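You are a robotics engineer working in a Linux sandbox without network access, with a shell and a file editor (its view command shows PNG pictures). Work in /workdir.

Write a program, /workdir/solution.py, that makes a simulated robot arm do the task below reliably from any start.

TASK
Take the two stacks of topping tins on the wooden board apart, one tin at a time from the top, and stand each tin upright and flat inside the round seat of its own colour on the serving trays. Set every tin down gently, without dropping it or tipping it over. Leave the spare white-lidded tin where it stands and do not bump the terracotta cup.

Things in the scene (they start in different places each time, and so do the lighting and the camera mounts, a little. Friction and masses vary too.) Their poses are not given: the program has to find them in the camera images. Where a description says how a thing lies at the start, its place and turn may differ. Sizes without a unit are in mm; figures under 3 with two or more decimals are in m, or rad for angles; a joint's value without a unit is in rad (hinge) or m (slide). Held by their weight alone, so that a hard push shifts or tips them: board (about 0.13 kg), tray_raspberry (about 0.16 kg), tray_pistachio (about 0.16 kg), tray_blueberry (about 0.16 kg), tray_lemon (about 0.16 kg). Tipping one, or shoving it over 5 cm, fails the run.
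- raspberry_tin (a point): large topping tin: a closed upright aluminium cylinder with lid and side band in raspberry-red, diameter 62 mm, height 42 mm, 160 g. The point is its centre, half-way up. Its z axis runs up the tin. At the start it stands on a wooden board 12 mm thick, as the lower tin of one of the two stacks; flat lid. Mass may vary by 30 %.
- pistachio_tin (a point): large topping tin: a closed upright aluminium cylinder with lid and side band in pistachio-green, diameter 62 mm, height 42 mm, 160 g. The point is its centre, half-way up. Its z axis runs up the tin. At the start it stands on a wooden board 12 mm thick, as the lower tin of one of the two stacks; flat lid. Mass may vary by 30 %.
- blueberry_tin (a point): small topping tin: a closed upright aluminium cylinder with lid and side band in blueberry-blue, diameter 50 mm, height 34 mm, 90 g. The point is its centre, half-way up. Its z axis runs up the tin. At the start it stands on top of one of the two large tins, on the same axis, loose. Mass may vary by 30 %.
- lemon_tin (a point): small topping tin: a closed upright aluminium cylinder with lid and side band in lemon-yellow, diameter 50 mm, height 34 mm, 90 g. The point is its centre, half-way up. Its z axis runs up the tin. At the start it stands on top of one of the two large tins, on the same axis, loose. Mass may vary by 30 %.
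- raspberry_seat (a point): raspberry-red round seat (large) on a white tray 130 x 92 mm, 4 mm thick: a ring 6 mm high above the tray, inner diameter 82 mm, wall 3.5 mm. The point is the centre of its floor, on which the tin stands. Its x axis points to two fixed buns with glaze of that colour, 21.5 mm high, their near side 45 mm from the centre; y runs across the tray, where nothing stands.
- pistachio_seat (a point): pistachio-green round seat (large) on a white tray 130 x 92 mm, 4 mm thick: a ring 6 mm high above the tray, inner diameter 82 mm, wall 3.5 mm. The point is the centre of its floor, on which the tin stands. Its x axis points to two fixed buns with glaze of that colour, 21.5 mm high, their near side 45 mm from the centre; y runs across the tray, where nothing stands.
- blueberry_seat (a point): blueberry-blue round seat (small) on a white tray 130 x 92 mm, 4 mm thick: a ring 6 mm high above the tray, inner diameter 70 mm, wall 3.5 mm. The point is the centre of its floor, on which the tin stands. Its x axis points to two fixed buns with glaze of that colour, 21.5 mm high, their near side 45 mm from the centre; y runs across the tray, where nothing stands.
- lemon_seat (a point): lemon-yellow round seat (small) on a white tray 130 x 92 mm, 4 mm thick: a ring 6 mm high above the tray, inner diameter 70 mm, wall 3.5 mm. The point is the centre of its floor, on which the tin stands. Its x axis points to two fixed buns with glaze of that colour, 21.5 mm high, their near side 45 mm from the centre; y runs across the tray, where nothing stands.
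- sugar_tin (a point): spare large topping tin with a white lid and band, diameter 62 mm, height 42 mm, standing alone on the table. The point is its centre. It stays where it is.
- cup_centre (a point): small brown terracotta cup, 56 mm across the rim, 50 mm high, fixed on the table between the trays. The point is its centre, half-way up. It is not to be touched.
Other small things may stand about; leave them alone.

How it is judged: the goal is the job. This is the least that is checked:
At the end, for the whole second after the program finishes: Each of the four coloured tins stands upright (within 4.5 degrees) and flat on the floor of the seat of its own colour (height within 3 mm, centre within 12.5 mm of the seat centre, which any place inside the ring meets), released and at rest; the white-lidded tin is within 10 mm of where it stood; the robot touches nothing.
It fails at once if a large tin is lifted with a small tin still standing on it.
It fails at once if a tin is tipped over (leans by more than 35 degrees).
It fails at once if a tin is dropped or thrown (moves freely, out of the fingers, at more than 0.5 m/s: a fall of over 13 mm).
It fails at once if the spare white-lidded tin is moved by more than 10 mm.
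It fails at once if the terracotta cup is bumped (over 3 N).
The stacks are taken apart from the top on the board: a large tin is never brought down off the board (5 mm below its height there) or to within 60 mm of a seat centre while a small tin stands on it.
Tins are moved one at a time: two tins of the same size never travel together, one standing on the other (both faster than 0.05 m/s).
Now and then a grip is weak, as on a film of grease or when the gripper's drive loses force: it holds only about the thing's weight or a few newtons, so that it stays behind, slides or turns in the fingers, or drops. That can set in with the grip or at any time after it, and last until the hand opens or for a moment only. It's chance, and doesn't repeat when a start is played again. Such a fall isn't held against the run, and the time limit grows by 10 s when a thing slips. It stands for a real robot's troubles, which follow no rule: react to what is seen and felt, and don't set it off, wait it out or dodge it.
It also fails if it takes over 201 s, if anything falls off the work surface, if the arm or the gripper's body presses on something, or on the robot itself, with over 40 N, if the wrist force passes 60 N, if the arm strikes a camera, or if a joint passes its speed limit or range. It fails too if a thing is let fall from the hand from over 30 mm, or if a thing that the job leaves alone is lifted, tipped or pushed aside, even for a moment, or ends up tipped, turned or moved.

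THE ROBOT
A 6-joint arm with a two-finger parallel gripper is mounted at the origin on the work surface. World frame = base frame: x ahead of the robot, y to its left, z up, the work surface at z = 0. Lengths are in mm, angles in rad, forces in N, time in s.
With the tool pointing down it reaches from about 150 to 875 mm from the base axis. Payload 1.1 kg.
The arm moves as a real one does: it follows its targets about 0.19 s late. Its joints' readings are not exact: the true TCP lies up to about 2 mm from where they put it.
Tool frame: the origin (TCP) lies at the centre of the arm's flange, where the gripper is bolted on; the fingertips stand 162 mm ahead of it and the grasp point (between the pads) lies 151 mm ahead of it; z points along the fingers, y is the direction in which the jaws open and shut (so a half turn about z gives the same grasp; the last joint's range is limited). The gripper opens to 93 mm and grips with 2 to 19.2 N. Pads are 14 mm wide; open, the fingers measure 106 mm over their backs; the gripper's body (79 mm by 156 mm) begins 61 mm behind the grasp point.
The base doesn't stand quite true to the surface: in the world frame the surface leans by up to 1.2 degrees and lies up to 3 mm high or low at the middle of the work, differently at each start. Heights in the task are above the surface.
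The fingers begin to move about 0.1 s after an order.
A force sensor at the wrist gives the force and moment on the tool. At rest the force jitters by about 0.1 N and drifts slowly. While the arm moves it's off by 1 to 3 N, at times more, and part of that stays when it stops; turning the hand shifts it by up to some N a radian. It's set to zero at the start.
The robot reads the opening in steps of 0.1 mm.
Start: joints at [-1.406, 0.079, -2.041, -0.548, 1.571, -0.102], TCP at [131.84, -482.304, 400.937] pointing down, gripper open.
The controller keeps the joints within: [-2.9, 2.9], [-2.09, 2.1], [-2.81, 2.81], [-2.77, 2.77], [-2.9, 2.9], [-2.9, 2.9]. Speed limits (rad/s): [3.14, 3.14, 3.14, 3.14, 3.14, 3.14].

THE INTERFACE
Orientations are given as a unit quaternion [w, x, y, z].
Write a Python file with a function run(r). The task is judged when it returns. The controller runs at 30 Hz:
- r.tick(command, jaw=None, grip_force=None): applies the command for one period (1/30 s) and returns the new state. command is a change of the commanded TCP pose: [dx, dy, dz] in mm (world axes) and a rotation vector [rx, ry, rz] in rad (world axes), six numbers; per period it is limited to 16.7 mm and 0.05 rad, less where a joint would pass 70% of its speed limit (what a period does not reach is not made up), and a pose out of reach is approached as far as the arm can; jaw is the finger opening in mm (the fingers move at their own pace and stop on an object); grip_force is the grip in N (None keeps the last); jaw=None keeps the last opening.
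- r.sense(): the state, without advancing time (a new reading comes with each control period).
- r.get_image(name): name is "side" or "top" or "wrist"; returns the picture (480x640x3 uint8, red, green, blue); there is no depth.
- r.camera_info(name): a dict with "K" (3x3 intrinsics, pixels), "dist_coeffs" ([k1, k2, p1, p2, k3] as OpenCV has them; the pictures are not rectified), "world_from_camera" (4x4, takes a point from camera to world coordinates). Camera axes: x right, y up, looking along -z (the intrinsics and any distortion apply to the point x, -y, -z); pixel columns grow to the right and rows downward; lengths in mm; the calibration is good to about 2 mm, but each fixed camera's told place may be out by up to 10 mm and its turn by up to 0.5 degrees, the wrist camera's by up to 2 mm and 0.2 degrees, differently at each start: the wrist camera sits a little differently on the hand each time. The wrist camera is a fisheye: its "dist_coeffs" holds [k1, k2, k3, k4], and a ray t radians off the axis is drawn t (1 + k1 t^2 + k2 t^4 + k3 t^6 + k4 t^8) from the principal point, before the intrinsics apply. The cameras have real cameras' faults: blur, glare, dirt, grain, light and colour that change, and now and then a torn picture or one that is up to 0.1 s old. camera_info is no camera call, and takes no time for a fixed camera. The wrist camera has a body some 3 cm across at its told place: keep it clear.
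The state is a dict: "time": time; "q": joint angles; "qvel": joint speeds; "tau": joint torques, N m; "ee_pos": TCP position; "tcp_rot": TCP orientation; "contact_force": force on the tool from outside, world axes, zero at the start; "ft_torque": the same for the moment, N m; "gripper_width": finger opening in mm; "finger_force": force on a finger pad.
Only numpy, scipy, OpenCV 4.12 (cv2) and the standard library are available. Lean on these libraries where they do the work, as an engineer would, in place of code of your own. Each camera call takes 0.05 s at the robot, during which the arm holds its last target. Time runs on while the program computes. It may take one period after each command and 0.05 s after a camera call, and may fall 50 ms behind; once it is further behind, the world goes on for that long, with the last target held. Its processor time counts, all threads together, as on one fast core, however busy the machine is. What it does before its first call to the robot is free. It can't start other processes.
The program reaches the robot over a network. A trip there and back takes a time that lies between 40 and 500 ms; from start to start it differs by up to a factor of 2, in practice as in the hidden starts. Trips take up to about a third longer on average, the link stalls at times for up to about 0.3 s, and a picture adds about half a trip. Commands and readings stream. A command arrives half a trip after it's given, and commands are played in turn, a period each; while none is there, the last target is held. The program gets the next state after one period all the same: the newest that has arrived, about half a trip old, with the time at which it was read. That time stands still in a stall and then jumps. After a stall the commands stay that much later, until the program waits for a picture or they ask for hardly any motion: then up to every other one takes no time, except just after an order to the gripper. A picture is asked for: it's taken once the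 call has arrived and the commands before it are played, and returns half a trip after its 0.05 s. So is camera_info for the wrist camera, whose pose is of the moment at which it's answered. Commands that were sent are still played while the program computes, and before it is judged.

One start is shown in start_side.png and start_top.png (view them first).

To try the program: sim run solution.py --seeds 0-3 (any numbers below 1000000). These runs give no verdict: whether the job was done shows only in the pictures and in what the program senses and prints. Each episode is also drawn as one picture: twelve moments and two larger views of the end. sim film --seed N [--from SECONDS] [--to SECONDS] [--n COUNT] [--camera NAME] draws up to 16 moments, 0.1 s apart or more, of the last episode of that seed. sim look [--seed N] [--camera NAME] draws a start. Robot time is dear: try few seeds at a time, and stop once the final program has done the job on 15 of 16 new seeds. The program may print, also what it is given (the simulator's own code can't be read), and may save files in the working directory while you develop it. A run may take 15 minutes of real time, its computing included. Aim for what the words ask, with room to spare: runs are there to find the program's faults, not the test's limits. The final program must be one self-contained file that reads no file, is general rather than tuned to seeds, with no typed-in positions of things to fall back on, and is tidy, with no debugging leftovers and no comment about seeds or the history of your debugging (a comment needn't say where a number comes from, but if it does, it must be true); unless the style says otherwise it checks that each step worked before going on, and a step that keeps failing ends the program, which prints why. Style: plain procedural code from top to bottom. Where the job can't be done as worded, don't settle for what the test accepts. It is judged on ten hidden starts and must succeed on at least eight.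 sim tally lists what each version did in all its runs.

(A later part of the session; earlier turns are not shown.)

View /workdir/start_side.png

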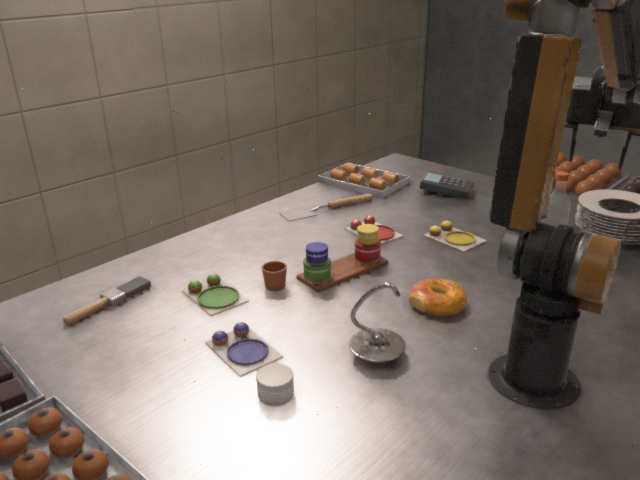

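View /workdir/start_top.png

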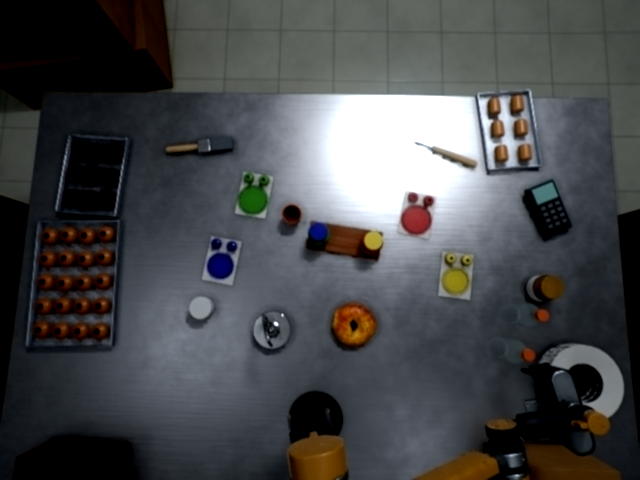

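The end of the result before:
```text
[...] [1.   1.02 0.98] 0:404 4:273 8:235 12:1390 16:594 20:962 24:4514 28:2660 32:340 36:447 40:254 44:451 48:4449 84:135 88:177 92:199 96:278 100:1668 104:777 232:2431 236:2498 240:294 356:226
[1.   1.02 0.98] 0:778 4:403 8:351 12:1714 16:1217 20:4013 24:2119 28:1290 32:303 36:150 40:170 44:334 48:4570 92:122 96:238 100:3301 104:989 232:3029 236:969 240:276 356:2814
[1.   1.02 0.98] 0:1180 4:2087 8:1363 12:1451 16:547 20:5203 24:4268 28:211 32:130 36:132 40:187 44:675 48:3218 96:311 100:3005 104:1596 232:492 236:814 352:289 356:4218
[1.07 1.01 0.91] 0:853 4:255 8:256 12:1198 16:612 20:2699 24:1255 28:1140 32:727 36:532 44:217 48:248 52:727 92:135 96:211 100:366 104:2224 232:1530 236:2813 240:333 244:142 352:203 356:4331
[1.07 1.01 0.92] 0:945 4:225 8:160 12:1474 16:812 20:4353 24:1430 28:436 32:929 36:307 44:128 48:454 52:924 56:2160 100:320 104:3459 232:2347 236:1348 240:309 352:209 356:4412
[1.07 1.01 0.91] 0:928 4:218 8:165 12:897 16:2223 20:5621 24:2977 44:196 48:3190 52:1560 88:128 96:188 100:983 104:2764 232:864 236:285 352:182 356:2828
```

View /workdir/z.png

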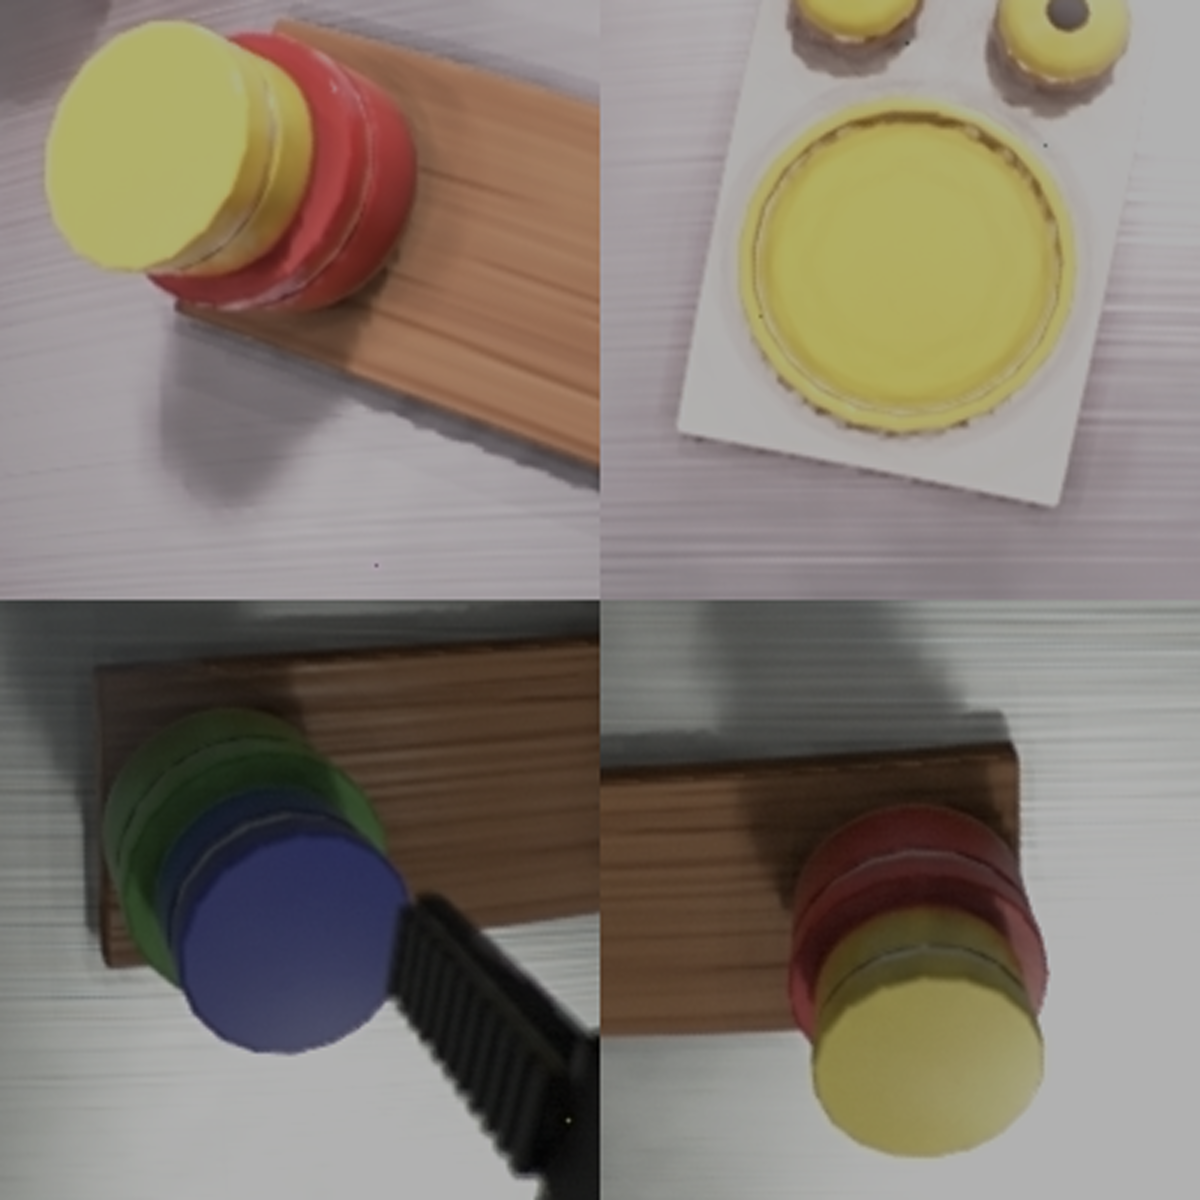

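```bash
cd /workdir; cat > dev/a_head.py <<'E'
"""Unstack four topping tins and stand each in the seat of its own colour.

All things are found with the wrist camera, by fitting cylinder outlines to
pictures taken from several places. Lengths are in mm, forces in N, angles in rad.
"""
import itertools

import cv2
import numpy as np
from scipy.ndimage import uniform_filter1d
from scipy.optimize import least_squares
from scipy.spatial.transform import Rotation

cv2.setNumThreads(1)

# Things: (radius, height).
SMALL, LARGE = ("blueberry", "lemon"), ("raspberry", "pistachio")
TIN = {**dict.fromkeys(SMALL, (25.0, 34.0)), **dict.fromkeys(LARGE, (31.0, 42.0))}
RING = {**dict.fromkeys(SMALL, (38.5, 6.0)), **dict.fromkeys(LARGE, (44.5, 6.0))}
CUP, SPARE, BUN = (28.0, 50.0), (31.0, 42.0), (15.0, 21.5)
BUN_PLACES = ((59.0, 23.0), (59.0, -23.0))  # in the seat's frame
TRAY_HEIGHT, BOARD_HEIGHT = 4.0, 12.0

# Hues in degrees: (middle, half width that counts fully, half width that counts at all).
HUE = {"raspberry": (357, 7, 14), "pistachio": (108, 20, 32), "blueberry": (236, 15, 30),
       "lemon": (56, 11, 19), "cup": (13, 4, 8)}

UP = np.array([0.0, 0.0, 1.0])
GRID_STEP = 3.0
GRID = np.stack(np.meshgrid(np.arange(150, 880, GRID_STEP), np.arange(-620, 620, GRID_STEP),
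                            indexing="ij"), axis=-1)

E
cat > dev/b_vision.py <<'E'

# ---------------------------------------------------------------- pictures

def project(view, points):
    """Pixels at which world points show in a picture of the fisheye wrist camera."""
    local = (np.reshape(points, (-1, 3)) - view["eye"]) @ view["axes"] * [1, -1, -1]
    local[:, 2] = np.maximum(local[:, 2], 1.0)
    pixels, _ = cv2.fisheye.projectPoints(local[None], np.zeros(3), np.zeros(3),
                                          view["K"], view["distortion"])
    return pixels.reshape(np.shape(points)[:-1] + (2,))


def sample(image, pixels):
    """Values of an image at a 2-D array of pixels; 0 outside of it."""
    return cv2.remap(image, pixels.astype(np.float32), None, cv2.INTER_LINEAR)


def blank_out(view, points, margin):
    """The view without the part of the picture that a convex body covers."""
    hull = cv2.convexHull(np.round(project(view, points)).astype(np.int32))
    usable = view["usable"].copy()
    cv2.fillConvexPoly(usable, hull, 0.0)
    cv2.polylines(usable, [hull], True, 0.0, 2 * margin)
    return {**view, "usable": usable}


def make_view(image, camera, tcp, rot, opening):
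    """A white-balanced picture with its camera pose and the part the hand leaves free."""
    rgb = cv2.GaussianBlur(cv2.medianBlur(image, 3).astype(np.float32), (0, 0), 0.7)
    some = rgb[:300:6, ::6].reshape(-1, 3) + 1.0
    shares = some / some.mean(axis=1, keepdims=True)
    grey = np.ptp(shares, axis=1) <= max(0.35, np.percentile(np.ptp(shares, axis=1), 20))
    hsv = cv2.cvtColor(rgb / np.median(shares[grey], axis=0), cv2.COLOR_RGB2HSV)
    view = {"K": camera["K"], "distortion": camera["distortion"], "hsv": hsv, "masks": {},
            "eye": tcp + rot.apply(camera["eye"]), "axes": rot.as_matrix() @ camera["axes"],
            "usable": np.ones(image.shape[:2], np.float32)}
    half = opening / 2
    boxes = [((-40, 40), (y, y + 26), (80, 89)) for y in range(-78, 78, 26)]
    for side in (-1, 1):
        boxes.append(((-8, 8), (side * half, side * (half + 8)), (120, 163)))
        boxes.append(((-14, 14), (side * half, side * (half + 16)), (90, 126)))
        boxes.append(((-22, 22), (side * half, side * (half + 42)), (90, 104)))
    for box in boxes:
        view = blank_out(view, tcp + rot.apply(list(itertools.product(*box))), 6)
    return view


def colour_mask(view, colour):
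    """How surely each pixel has this colour, from 0 to 1."""
    if colour not in view["masks"]:
        hue, saturation, value = cv2.split(view["hsv"])
        middle, full, none = HUE[colour]
        off = np.abs(hue - middle)
        mask = (np.clip((none - np.minimum(off, 360 - off)) / (none - full), 0, 1)
                * np.clip((saturation * value / (value + 8) - 0.12) / 0.2, 0, 1))
        disc = cv2.getStructuringElement(cv2.MORPH_ELLIPSE, (5, 5))
        view["masks"][colour] = cv2.morphologyEx(mask, cv2.MORPH_CLOSE, disc)
    return view["masks"][colour]


def top_view(views, images, height):
    """Mean of the views' images as drawn on the level plane at this height."""
    points = np.dstack([GRID, np.full(GRID.shape[:2], height)])
    total = weight = 0.0
    for view, image in zip(views, images):
        pixels = project(view, points)
        usable = sample(view["usable"], pixels)
        total = total + usable * sample(image, pixels)
        weight = weight + usable
    return total / np.maximum(weight, 1.0)


def find_discs(views, colour, radius, height, count):
    """The likeliest places of a level disc of this colour and radius, best first."""
    steps = np.arange(-20, 21) * GRID_STEP
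    distance = np.hypot(*np.meshgrid(steps, steps))
    inside = distance < radius - 2
    around = (distance > radius + 3) & (distance < radius + 13)
    plan = top_view(views, [colour_mask(view, colour) for view in views], height)
    score = cv2.filter2D(plan, -1, inside / inside.sum() - around / around.sum())
    places = []
    while len(places) < count and score.max() > 0.25:
        place = GRID[np.unravel_index(score.argmax(), score.shape)]
        places.append(np.append(place, height))
        score[np.linalg.norm(GRID - place, axis=2) < 60] = 0
    return places


# ---------------------------------------------------------------- cylinder fits

def cylinder(centre, size, axis=UP):
    return {"centre": np.array(centre, float), "axis": np.array(axis, float),
            "radius": size[0], "height": size[1]}


def cross_axes(axis):
    """Two unit vectors at right angles to an axis and to each other."""
    first = np.cross(axis, np.eye(3)[np.argmin(np.abs(axis))])
    first /= np.linalg.norm(first)
    return np.array([first, np.cross(axis, first)])


def rims(body):
    """World points on the two rims of a cylinder."""
    angles = np.linspace(0, 2 * np.pi, 48, endpoint=False)
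    circle = body["radius"] * np.c_[np.cos(angles), np.sin(angles)] @ cross_axes(body["axis"])
    half = body["axis"] * body["height"] / 2
    return body["centre"] + np.vstack([circle + half, circle - half])


def trace_outline(view, colour, body, reach):
    """Look for the colour's edge within `reach` mm of where the cylinder's outline should be.

    Returns the outline's world points, their normals in the picture and the edge
    pixels, where an edge was found, and the number of outline points in sight.
    """
    points = rims(body)
    pixels = project(view, points)
    hull = cv2.convexHull(pixels.astype(np.float32), returnPoints=False).ravel()
    hull = np.append(hull, hull[0])
    sides = np.diff(pixels[hull], axis=0)
    run = np.append(0, np.cumsum(np.linalg.norm(sides, axis=1)))
    at = (np.arange(64) + 0.5) / 64 * run[-1]
    points = np.column_stack([np.interp(at, run, points[hull, k]) for k in range(3)])
    normals = sides[np.searchsorted(run, at) - 1] @ [[0, -1], [1, 0]]
    normals /= np.linalg.norm(normals, axis=1, keepdims=True)
    pixels = project(view, points)

    span = max(3.0, reach * view["K"][0, 0] / np.linalg.norm(body["centre"] - view["eye"]))
    offsets = np.arange(-span - 3, span + 3, 0.25)
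    lines = pixels[:, None] + offsets[:, None] * normals[:, None]
    profile = uniform_filter1d(sample(colour_mask(view, colour), lines), 12, axis=1)
    usable = sample(view["usable"], lines) > 0.99
    drop = (profile[:, :-12] - profile[:, 12:]) * usable[:, :-12] * usable[:, 12:]
    offsets = offsets[6:-6] - 0.125
    best = np.argmax(drop * (1 - 0.15 * np.abs(offsets) / span), axis=1)
    in_sight = usable[:, np.abs(np.arange(usable.shape[1]) * 0.25 - span - 3) <= 3].all(axis=1)
    found = in_sight & (drop[np.arange(64), best] > 0.4)
    edges = pixels + offsets[best, None] * normals
    return points[found], normals[found], edges[found], int(in_sight.sum())


def fit_cylinder(views, colour, guess, lift=20.0, lean=0.0, reaches=(14, 8, 4, 3)):
    """Fit a cylinder's outline to the pictures, starting from a guess.

    `lift` and `lean` are the doubt about the guess's height and about its axis.
    The result's "match" is the share of the outline in sight that lies on an edge.
    """
    body = {**guess, "match": 0.0}
    for reach in reaches:
        traces = [(view, *trace_outline(view, colour, body, reach)) for view in views]
        in_sight = sum(trace[4] for trace in traces)
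        traces = [trace for trace in traces if len(trace[1])]
        if sum(len(trace[1]) for trace in traces) < 12:
            return {**guess, "match": 0.0}
        across = cross_axes(body["axis"])

        def misfit(change):
            turn = Rotation.from_rotvec(change[3:5] / 30 @ across)
            centre = body["centre"] + change[:3]
            errors = []
            for view, points, normals, edges, _ in traces:
                pixels = project(view, centre + turn.apply(points - body["centre"]))
                errors.append(np.sum((edges - pixels) * normals, axis=1) - change[5])
            priors = np.r_[(centre[2] - guess["centre"][2]) / lift, change[5] / 0.5,
                           (turn.apply(body["axis"]) - guess["axis"]) / max(lean, 1e-3)]
            return np.concatenate(errors), priors

        change = np.zeros(6)
        for _ in range(3):
            errors = misfit(change)[0]
            scale = max(0.8, 1.5 * np.median(np.abs(errors)))
            weights = np.append(0.5 / np.hypot(1, errors / scale) ** 2, np.ones(5))
            change = least_squares(lambda c: weights * np.concatenate(misfit(c)), change,
                                   method="lm", max_nfev=14).x
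        on_edge = np.sum(np.abs(misfit(change)[0]) < 2.0)
        body = {**body, "centre": body["centre"] + change[:3],
                "axis": Rotation.from_rotvec(change[3:5] / 30 @ across).apply(body["axis"]),
                "match": on_edge / max(in_sight, 30)}
    return body

E
cat > dev/t3.py <<'E'
exec(open('dev/a_head.py').read()+open('dev/b_vision.py').read())
import pickle,glob,time
np.set_printoptions(precision=2,suppress=True,linewidth=170)
for f in sorted(glob.glob('data/d_*')):
    V=pickle.load(open(f,'rb')); W={}
    for k,v in V.items():
        if k in('top','side'): continue
        cam=dict(K=v['K'],distortion=v['d'],eye=v['R'].T@(v['T'][:3,3]-v['p']),axes=v['R'].T@v['T'][:3,:3])
        W[k]=make_view(v['im'],cam,v['p'],Rotation.from_matrix(v['R']),93)
    cv2.imwrite('z.png',(V['o1']['im'][...,::-1]*1.4*(0.6+0.4*W['o1']['usable'][...,None])+50*(1-W['o1']['usable'][...,None])).clip(0,255).astype(np.uint8))
    O=[W[k] for k in ['o0','o1','o2']]; A=list(W.values()); P=[];print(f)
    for c,size,z in [(c,RING[c],7) for c in RING]+[(c,TIN[c],71) for c in SMALL]:
        t=time.process_time()
        ps=find_discs(O,c,size[0],z,2); t1=time.process_time()
        fs=[fit_cylinder(O,c,cylinder(p,size)) for p in ps]; t2=time.process_time()
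        b=max(fs,key=lambda b:b['match']); a=fit_cylinder(A,c,b,reaches=(4,3))
        near=min(A,key=lambda v:np.linalg.norm(v['eye']-b['centre'])); s=fit_cylinder([near],c,b,reaches=(4,3))
        print(c[:5],ps[0],[round(float(x['match']),2) for x in fs],b['centre'],a['centre']-b['centre'],round(a['match'],2),s['centre']-b['centre'],'%.2f %.2f'%(t1-t,t2-t1)); P.append(a['centre']-[0,0,z])
    P=np.array(P); M=np.c_[P[:,:2]-[550,0],np.ones(6)]; co=np.linalg.lstsq(M,P[:,2])[0]; print(co*[57.3,57.3,1],P[:,2]-M@co)
    print('cup',find_discs(O,'cup',28,35,3))
E
OMP_NUM_THREADS=1 python3 dev/t3.py
```

View /workdir/z.png

```text
data/d_31425.pkl
blueb [534. 223.   7.] [1.0] [535.32 222.29   7.77] [ 0.87  0.62 -0.57] 0.92 [ 1.15  1.23 -6.05] 0.25 0.27
lemon [ 669. -245.    7.] [0.88, 0.17] [ 665.86 -243.55   14.84] [ 1.87  0.48 -2.05] 0.91 [ 2.17  0.7  -5.62] 0.20 0.49
raspb [ 456. -398.    7.] [0.93] [ 458.73 -390.6    17.95] [-0.58 -0.22 -1.63] 0.84 [-1.48  0.65 -9.06] 0.22 0.23
pista [612. 355.   7.] [1.0] [612.83 355.42   4.63] [ 0.97  0.68 -0.79] 0.92 [ 1.97  0.89 -2.43] 0.19 0.23
blueb [543. 214.  71.] [0.41, 0.91] [ 415.83 -113.79   82.48] [ 2.03  0.93 -0.36] 0.66 [  2.09   2.64 -13.65] 0.16 0.50
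lemon [474.  22.  71.] [0.84, 0.43] [474.03  25.28  79.09] [1.01 0.59 1.27] 0.68 [ 1.34  1.49 -9.53] 0.13 0.48
[-1.65 -0.76  4.5 ] [-1.71  1.44 -3.02 -1.07  1.32  3.05]
cup [array([573., 109.,  35.]), array([738., 619.,  35.]), array([666., 619.,  35.])]
data/d_31599.pkl
blueb [ 579. -278.    7.] [1.0, 0.12] [ 578.07 -277.59    7.31] [ 0.3   0.03 -0.97] 0.97 [-0.12  0.7  -7.23] 0.18 0.51
lemon [696. -59.   7.] [0.94, 0.16] [695.58 -58.64   4.83] [ 1.25  0.49 -1.05] 0.98 [ 1.55  0.58 -1.45] 0.15 0.54
raspb [498. 280.   7.] [0.95] [496.58 284.66  -1.43] [0.73 0.54 0.58] 0.93 [2.16 1.38 0.04] 0.14 0.28
pista [630. 142.   7.] [0.96] [631.45 144.61   0.03] [ 0.83  0.66 -0.12] 0.91 [ 1.86  1.08 -3.47] 0.14 0.27
blueb [516.  70.  71.] [0.81, 0.36] [514.95  69.99  68.1 ] [1.   0.62 2.49] 0.76 [ 1.96  1.46 -9.08] 0.13 0.47
lemon [525. -80.  71.] [0.78, 0.25] [526.68 -80.    73.84] [0.29 0.53 0.08] 0.66 [0. 0. 0.] 0.12 0.45
[-1.35 -1.02 -1.88] [-3.07  1.1  -2.12 -0.66  1.92  2.83]
cup [array([630.,  34.,  35.]), array([735., 610.,  35.])]
data/d_32008.pkl
blueb [ 420. -272.    7.] [1.0] [ 419.12 -271.97    9.15] [ 0.61  0.65 -0.16] 1.0 [ 0.56  0.87 -5.76] 0.16 0.20
lemon [546. 433.   7.] [0.82, 0.37] [546.77 435.85   5.22] [ 0.5  -0.91  2.25] 0.88 [1.43 1.1  0.69] 0.15 0.52
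raspb [654. -83.   7.] [0.99, 0.29] [655.81 -80.62   9.8 ] [ 0.73 -0.18 -0.1 ] 0.99 [ 0.96 -0.12 -2.71] 0.15 0.56
pista [705. 100.   7.] [0.94] [707.18  99.95   8.9 ] [ 0.93  0.04 -1.56] 0.93 [ 1.03 -0.11 -4.87] 0.15 0.28
blueb [438.  -5.  71.] [0.76, 0.49] [432.3   -5.18  80.98] [ 4.41  0.43 -3.98] 0.74 [  4.27  -0.23 -16.77] 0.14 0.52
lemon [444. 142.  71.] [0.94, 0.42] [440.9  143.82  74.08] [1.31 1.26 0.75] 0.76 [ 1.45  1.04 -2.74] 0.13 0.54
[-0.54 -0.11  2.51] [-2.26 -1.26  1.05 -0.49  2.4   0.56]
cup [array([597.,  79.,  35.])]
```

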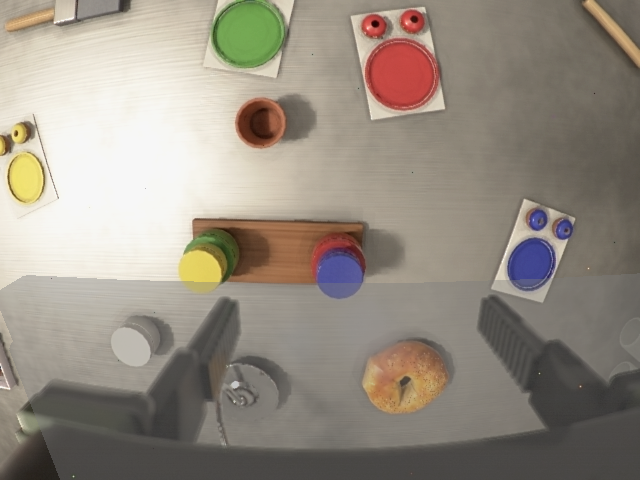

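```bash
cd /workdir; python3 - <<'E'
s=open('dev/b_vision.py').read()
a=s.index("    boxes = [((-40"); b=s.index("    for box in boxes")
s=s[:a]+'''    boxes = [((0, 21), (y, y + 15), (60, 70)) for y in range(-75, 75, 15)]
    for side in (-1, 1):
        boxes.append(((-7, 7), (side * half, side * (half + 7)), (120, 162)))
        boxes.append(((-9, 9), (side * half, side * (half + 14)), (85, 122)))
        boxes.append(((-14, 14), (side * (half + 3), side * (half + 32)), (75, 100)))
'''+s[b:]
open('dev/b_vision.py','w').write(s)
s=open('dev/t3.py').read()
s=s.replace("P.append(a[","draw(near,V[[k for k in W if W[k] is near][0]]['im'],a,c); P.append(a[").replace("for f in sorted","""crops=[]
def draw(v,im,b,c):
    u=project(v,b['centre']).astype(int); S=3
    big=cv2.resize(np.pad(im[...,::-1],((90,90),(90,90),(0,0)))[u[1]+15:u[1]+165,u[0]+15:u[0]+165],None,fx=S,fy=S,interpolation=cv2.INTER_CUBIC)
    p,n,e,_=trace_outline(v,c,b,4)
    for q in e: cv2.circle(big,tuple(((q-u+75.5)*S).astype(int)),1,(255,255,255),-1)
    for q in project(v,p): cv2.circle(big,tuple(((q-u+75.5)*S).astype(int)),1,(255,0,255),-1)
    crops.append(big)
for f in sorted""",1)+"cv2.imwrite('z2.png',np.vstack([np.hstack([crops[k+j] for j in (1,2,4,5)]) for k in (0,6,12)]))\n"
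open('dev/t3.py','w').write(s)
E
OMP_NUM_THREADS=1 python3 dev/t3.py
```

View /workdir/z.png

View /workdir/z2.png

```text
data/d_31425.pkl
blueb [534. 223.   7.] [1.0, 0.17] [535.32 222.29   7.77] [ 0.91  0.62 -0.64] 0.93 [ 1.15  1.23 -6.05] 0.26 0.51
lemon [ 669. -245.    7.] [0.88, 0.3] [ 665.86 -243.55   14.84] [ 1.87  0.48 -2.05] 0.91 [ 2.17  0.7  -5.62] 0.18 0.46
raspb [ 456. -398.    7.] [0.93] [ 458.73 -390.6    17.95] [-0.62 -0.36 -1.76] 0.83 [-1.48  0.65 -9.06] 0.18 0.21
pista [612. 355.   7.] [1.0] [612.83 355.42   4.63] [ 0.97  0.68 -0.79] 0.92 [ 1.97  0.89 -2.43] 0.17 0.23
blueb [ 414. -116.   71.] [0.92, 0.41] [ 418.82 -112.87   81.38] [-0.33  0.44 -0.27] 0.73 [ -0.85   1.71 -12.58] 0.16 0.61
lemon [474.  22.  71.] [0.84, 0.29] [474.03  25.28  79.09] [1.08 0.61 0.6 ] 0.7 [ 1.34  1.49 -9.53] 0.13 0.56
[-1.45 -0.77  4.26] [-1.48  1.26 -2.65 -1.01  1.01  2.88]
cup [array([573., 109.,  35.]), array([738., 619.,  35.]), array([666., 619.,  35.])]
data/d_31599.pkl
blueb [ 579. -278.    7.] [1.0, 0.12] [ 578.07 -277.59    7.31] [ 0.46 -0.06 -1.17] 0.97 [-0.12  0.7  -7.23] 0.18 0.54
lemon [696. -59.   7.] [0.94, 0.16] [695.58 -58.64   4.83] [ 1.25  0.49 -1.05] 0.98 [ 1.55  0.58 -1.45] 0.15 0.56
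raspb [498. 280.   7.] [0.95] [496.58 284.66  -1.43] [0.67 0.48 0.96] 0.91 [2.16 1.38 0.04] 0.14 0.29
pista [630. 142.   7.] [0.96] [631.45 144.61   0.03] [ 0.83  0.66 -0.12] 0.91 [ 1.86  1.08 -3.47] 0.16 0.25
blueb [516.  70.  71.] [0.81, 0.36] [514.95  69.99  68.1 ] [1.01 0.4  2.93] 0.74 [ 1.96  1.46 -9.08] 0.15 0.51
lemon [525. -80.  71.] [0.78, 0.25] [526.68 -80.    73.84] [0.22 0.8  0.58] 0.61 [-14.    -2.83 -29.14] 0.16 0.57
[-1.49 -1.   -1.64] [-3.32  1.23 -2.22 -0.77  2.01  3.08]
cup [array([630.,  34.,  35.]), array([735., 610.,  35.])]
data/d_32008.pkl
blueb [ 417. -272.    7.] [1.0, 0.16] [ 420.1  -271.68    9.48] [-0.06  0.41 -0.33] 1.0 [-0.43  0.57 -6.13] 0.17 0.53
lemon [546. 433.   7.] [0.82, 0.26] [546.77 435.85   5.22] [ 0.63 -0.68  2.1 ] 0.9 [1.43 1.1  0.69] 0.15 0.54
raspb [654. -83.   7.] [0.99, 0.2] [655.81 -80.62   9.8 ] [ 0.73 -0.18 -0.1 ] 0.99 [ 0.96 -0.12 -2.71] 0.15 0.58
pista [705. 100.   7.] [0.94] [707.18  99.95   8.9 ] [ 0.93  0.04 -1.56] 0.93 [ 1.03 -0.11 -4.87] 0.14 0.23
blueb [432.  -5.  71.] [0.7, 0.47] [436.04  -5.88  75.42] [0.62 1.12 1.81] 0.77 [  0.55   0.46 -10.78] 0.14 0.48
lemon [441. 142.  71.] [0.95, 0.42] [440.94 143.87  73.43] [1.06 1.14 1.25] 0.83 [ 1.42  0.98 -2.04] 0.14 0.46
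[-0.56 -0.13  2.55] [-2.29 -1.25  1.   -0.45  2.57  0.42]
cup [array([597.,  79.,  35.])]
```

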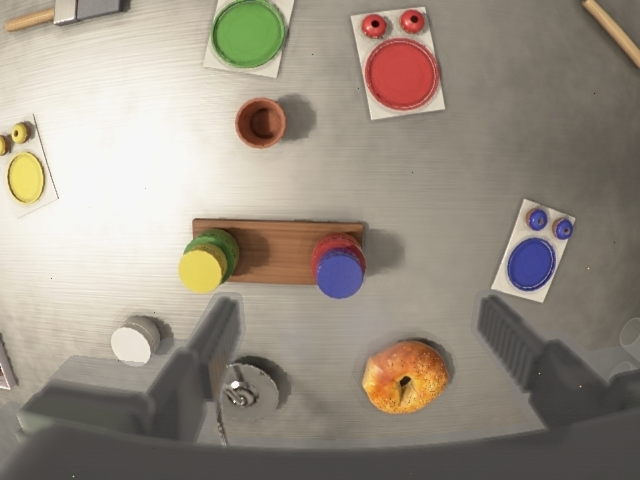

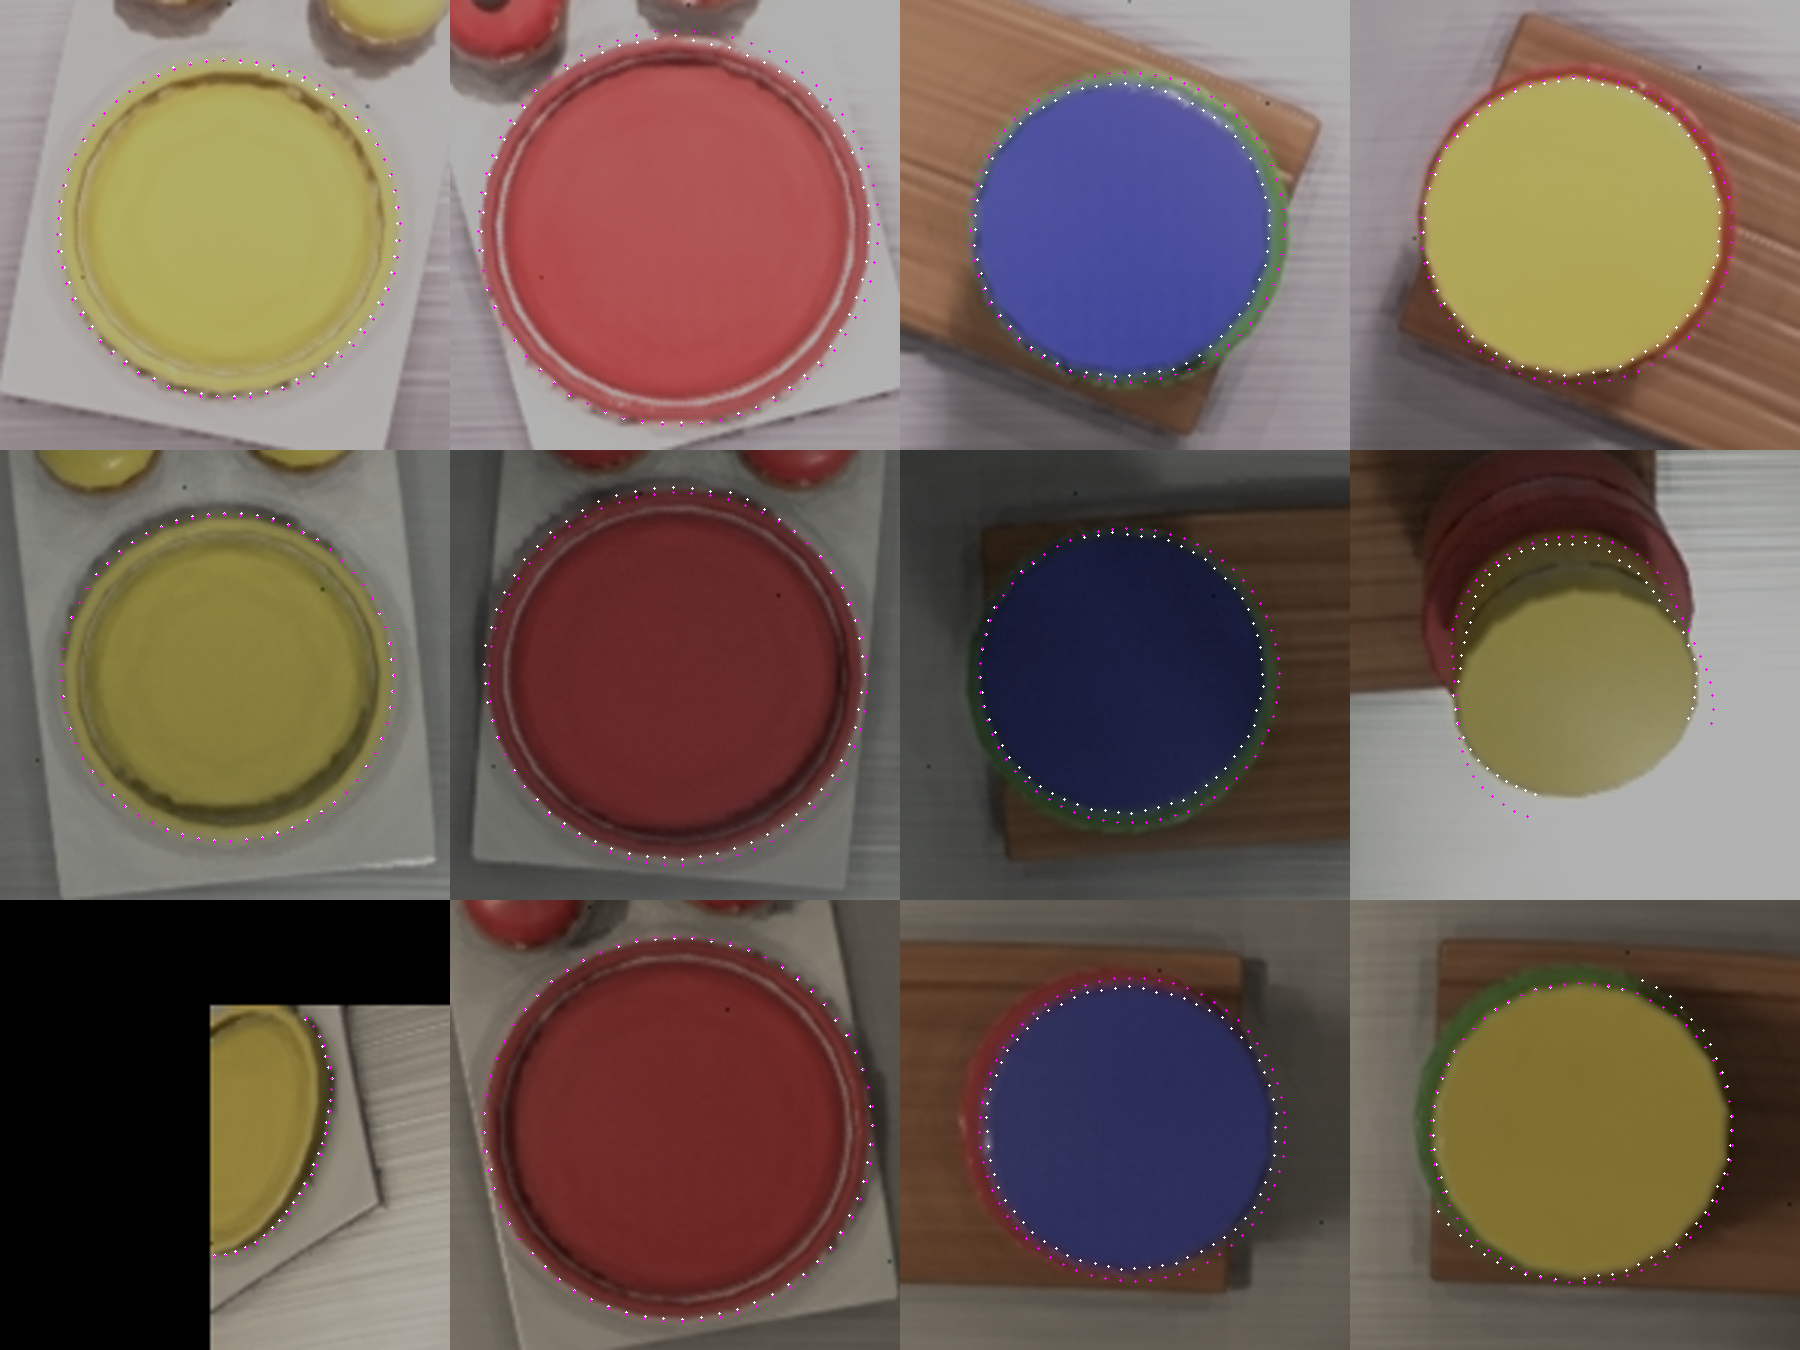

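```bash
cd /workdir; python3 - <<'E'
s=open('dev/b_vision.py').read()
s=s.replace('''    hsv = cv2.cvtColor(rgb / np.median(shares[grey], axis=0), cv2.COLOR_RGB2HSV)
    view = {"K": camera["K"], "distortion": camera["distortion"], "hsv": hsv, "masks": {},
''','''    rgb /= np.median(shares[grey], axis=0)
    view = {"K": camera["K"], "distortion": camera["distortion"], "rgb": rgb,
            "hsv": cv2.cvtColor(rgb, cv2.COLOR_RGB2HSV), "masks": {},
''')
s=s.replace('''    edges = pixels + offsets[best, None] * normals
''','''    edges = pixels + offsets[best, None] * normals

    # The true edge lies where the inner and the outer tint are mixed half and half.
    tint = sample(view["rgb"], edges[:, None] + np.linspace(-4, 4, 17)[:, None] * normals[:, None])
    tint -= tint.mean(axis=2, keepdims=True)
    tint -= tint[:, -3:].mean(axis=1, keepdims=True)
    inner = tint[:, :3].mean(axis=1, keepdims=True)
    mix = np.sum(tint * inner, axis=2) / (np.sum(inner * inner, axis=2) + 1e-6)
    edges += (np.clip(mix[:, 3:-3], 0, 1).sum(axis=1, keepdims=True) * 0.5 - 2.75) * normals
''')
open('dev/b_vision.py','w').write(s)
E
OMP_NUM_THREADS=1 python3 dev/t3.py
```

```text
data/d_31425.pkl
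blueb [534. 223.   7.] [0.95, 0.18] [535.57 222.24   9.57] [ 0.9   0.7  -0.87] 0.89 [ 1.09  1.12 -4.85] 0.28 0.57
lemon [ 669. -245.    7.] [0.95, 0.28] [ 666.07 -243.17   15.12] [ 1.87  0.07 -2.16] 0.92 [ 2.18  0.28 -5.59] 0.19 0.48
raspb [ 456. -398.    7.] [0.92] [ 458.56 -390.34   19.36] [-0.8  -0.61 -3.29] 0.86 [-1.35  0.37 -9.95] 0.19 0.23
pista [612. 355.   7.] [0.93] [613.09 355.15   6.46] [ 1.14  0.64 -1.45] 0.86 [ 1.97  0.79 -1.65] 0.20 0.24
blueb [ 414. -116.   71.] [0.95, 0.42] [ 419.01 -112.98   80.11] [-0.26  0.49  0.14] 0.79 [ -0.9    1.77 -10.56] 0.17 0.61
lemon [474.  22.  71.] [0.93, 0.37] [474.44  25.23  78.  ] [0.96 0.66 0.92] 0.72 [ 1.11  1.52 -7.6 ] 0.13 0.57
[-1.19 -0.67  4.6 ] [-0.58  0.99 -2.   -1.11  0.62  2.08]
cup [array([573., 109.,  35.]), array([738., 619.,  35.]), array([666., 619.,  35.])]
data/d_31599.pkl
blueb [ 579. -278.    7.] [1.0, 0.12] [ 577.36 -277.61    8.5 ] [ 0.64  0.05 -1.32] 1.0 [ 0.21  0.72 -6.25] 0.15 0.56
lemon [696. -59.   7.] [0.95, 0.16] [695.31 -58.65   6.56] [ 1.27  0.35 -1.92] 0.97 [ 1.59  0.47 -4.39] 0.15 0.51
raspb [498. 280.   7.] [0.93] [496.92 284.41  -0.91] [0.12 0.31 1.07] 0.89 [ 1.52  1.44 -0.55] 0.14 0.28
pista [630. 142.   7.] [0.93] [631.11 144.66   1.29] [0.78 0.38 0.2 ] 0.92 [ 1.79  0.87 -1.39] 0.16 0.26
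blueb [516.  70.  71.] [0.82, 0.37] [515.24  69.56  68.04] [0.8  0.68 2.05] 0.75 [ 1.55  1.82 -7.81] 0.14 0.47
lemon [525. -80.  71.] [0.78, 0.26] [526.83 -79.65  71.77] [0.15 0.42 0.85] 0.67 [-11.29  -2.34 -23.3 ] 0.14 0.49
[-0.85 -0.89 -1.72] [-1.98  0.63 -1.49 -0.33  1.4   1.77]
cup [array([630.,  34.,  35.]), array([735., 610.,  35.])]
data/d_32008.pkl
blueb [ 417. -272.    7.] [1.0, 0.15] [ 419.81 -271.42   10.61] [ 0.04  0.43 -0.29] 1.0 [-0.15  0.68 -5.42] 0.16 0.51
lemon [546. 433.   7.] [0.83, 0.25] [547.   436.12   5.13] [ 0.47 -0.72  3.16] 0.9 [ 1.95  3.08 -0.87] 0.15 0.60
raspb [654. -83.   7.] [0.99, 0.18] [655.63 -80.35  11.34] [ 0.64 -0.13 -0.72] 0.98 [ 1.05 -0.1  -4.27] 0.15 0.59
pista [705. 100.   7.] [0.9] [706.97 100.3   10.33] [ 1.    0.19 -1.38] 0.93 [ 1.17  0.13 -3.1 ] 0.14 0.30
blueb [432.  -5.  71.] [0.79, 0.46] [436.48  -5.39  74.73] [0.46 0.83 1.75] 0.82 [ 0.17  0.48 -9.14] 0.13 0.56
lemon [441. 142.  71.] [0.93, 0.41] [440.91 143.9   72.95] [1.13 1.24 1.56] 0.86 [ 1.34  1.04 -3.  ] 0.13 0.56
[-0.27 -0.17  3.28] [-1.39 -0.72  0.61 -0.29  1.64  0.14]
cup [array([597.,  79.,  35.])]
```

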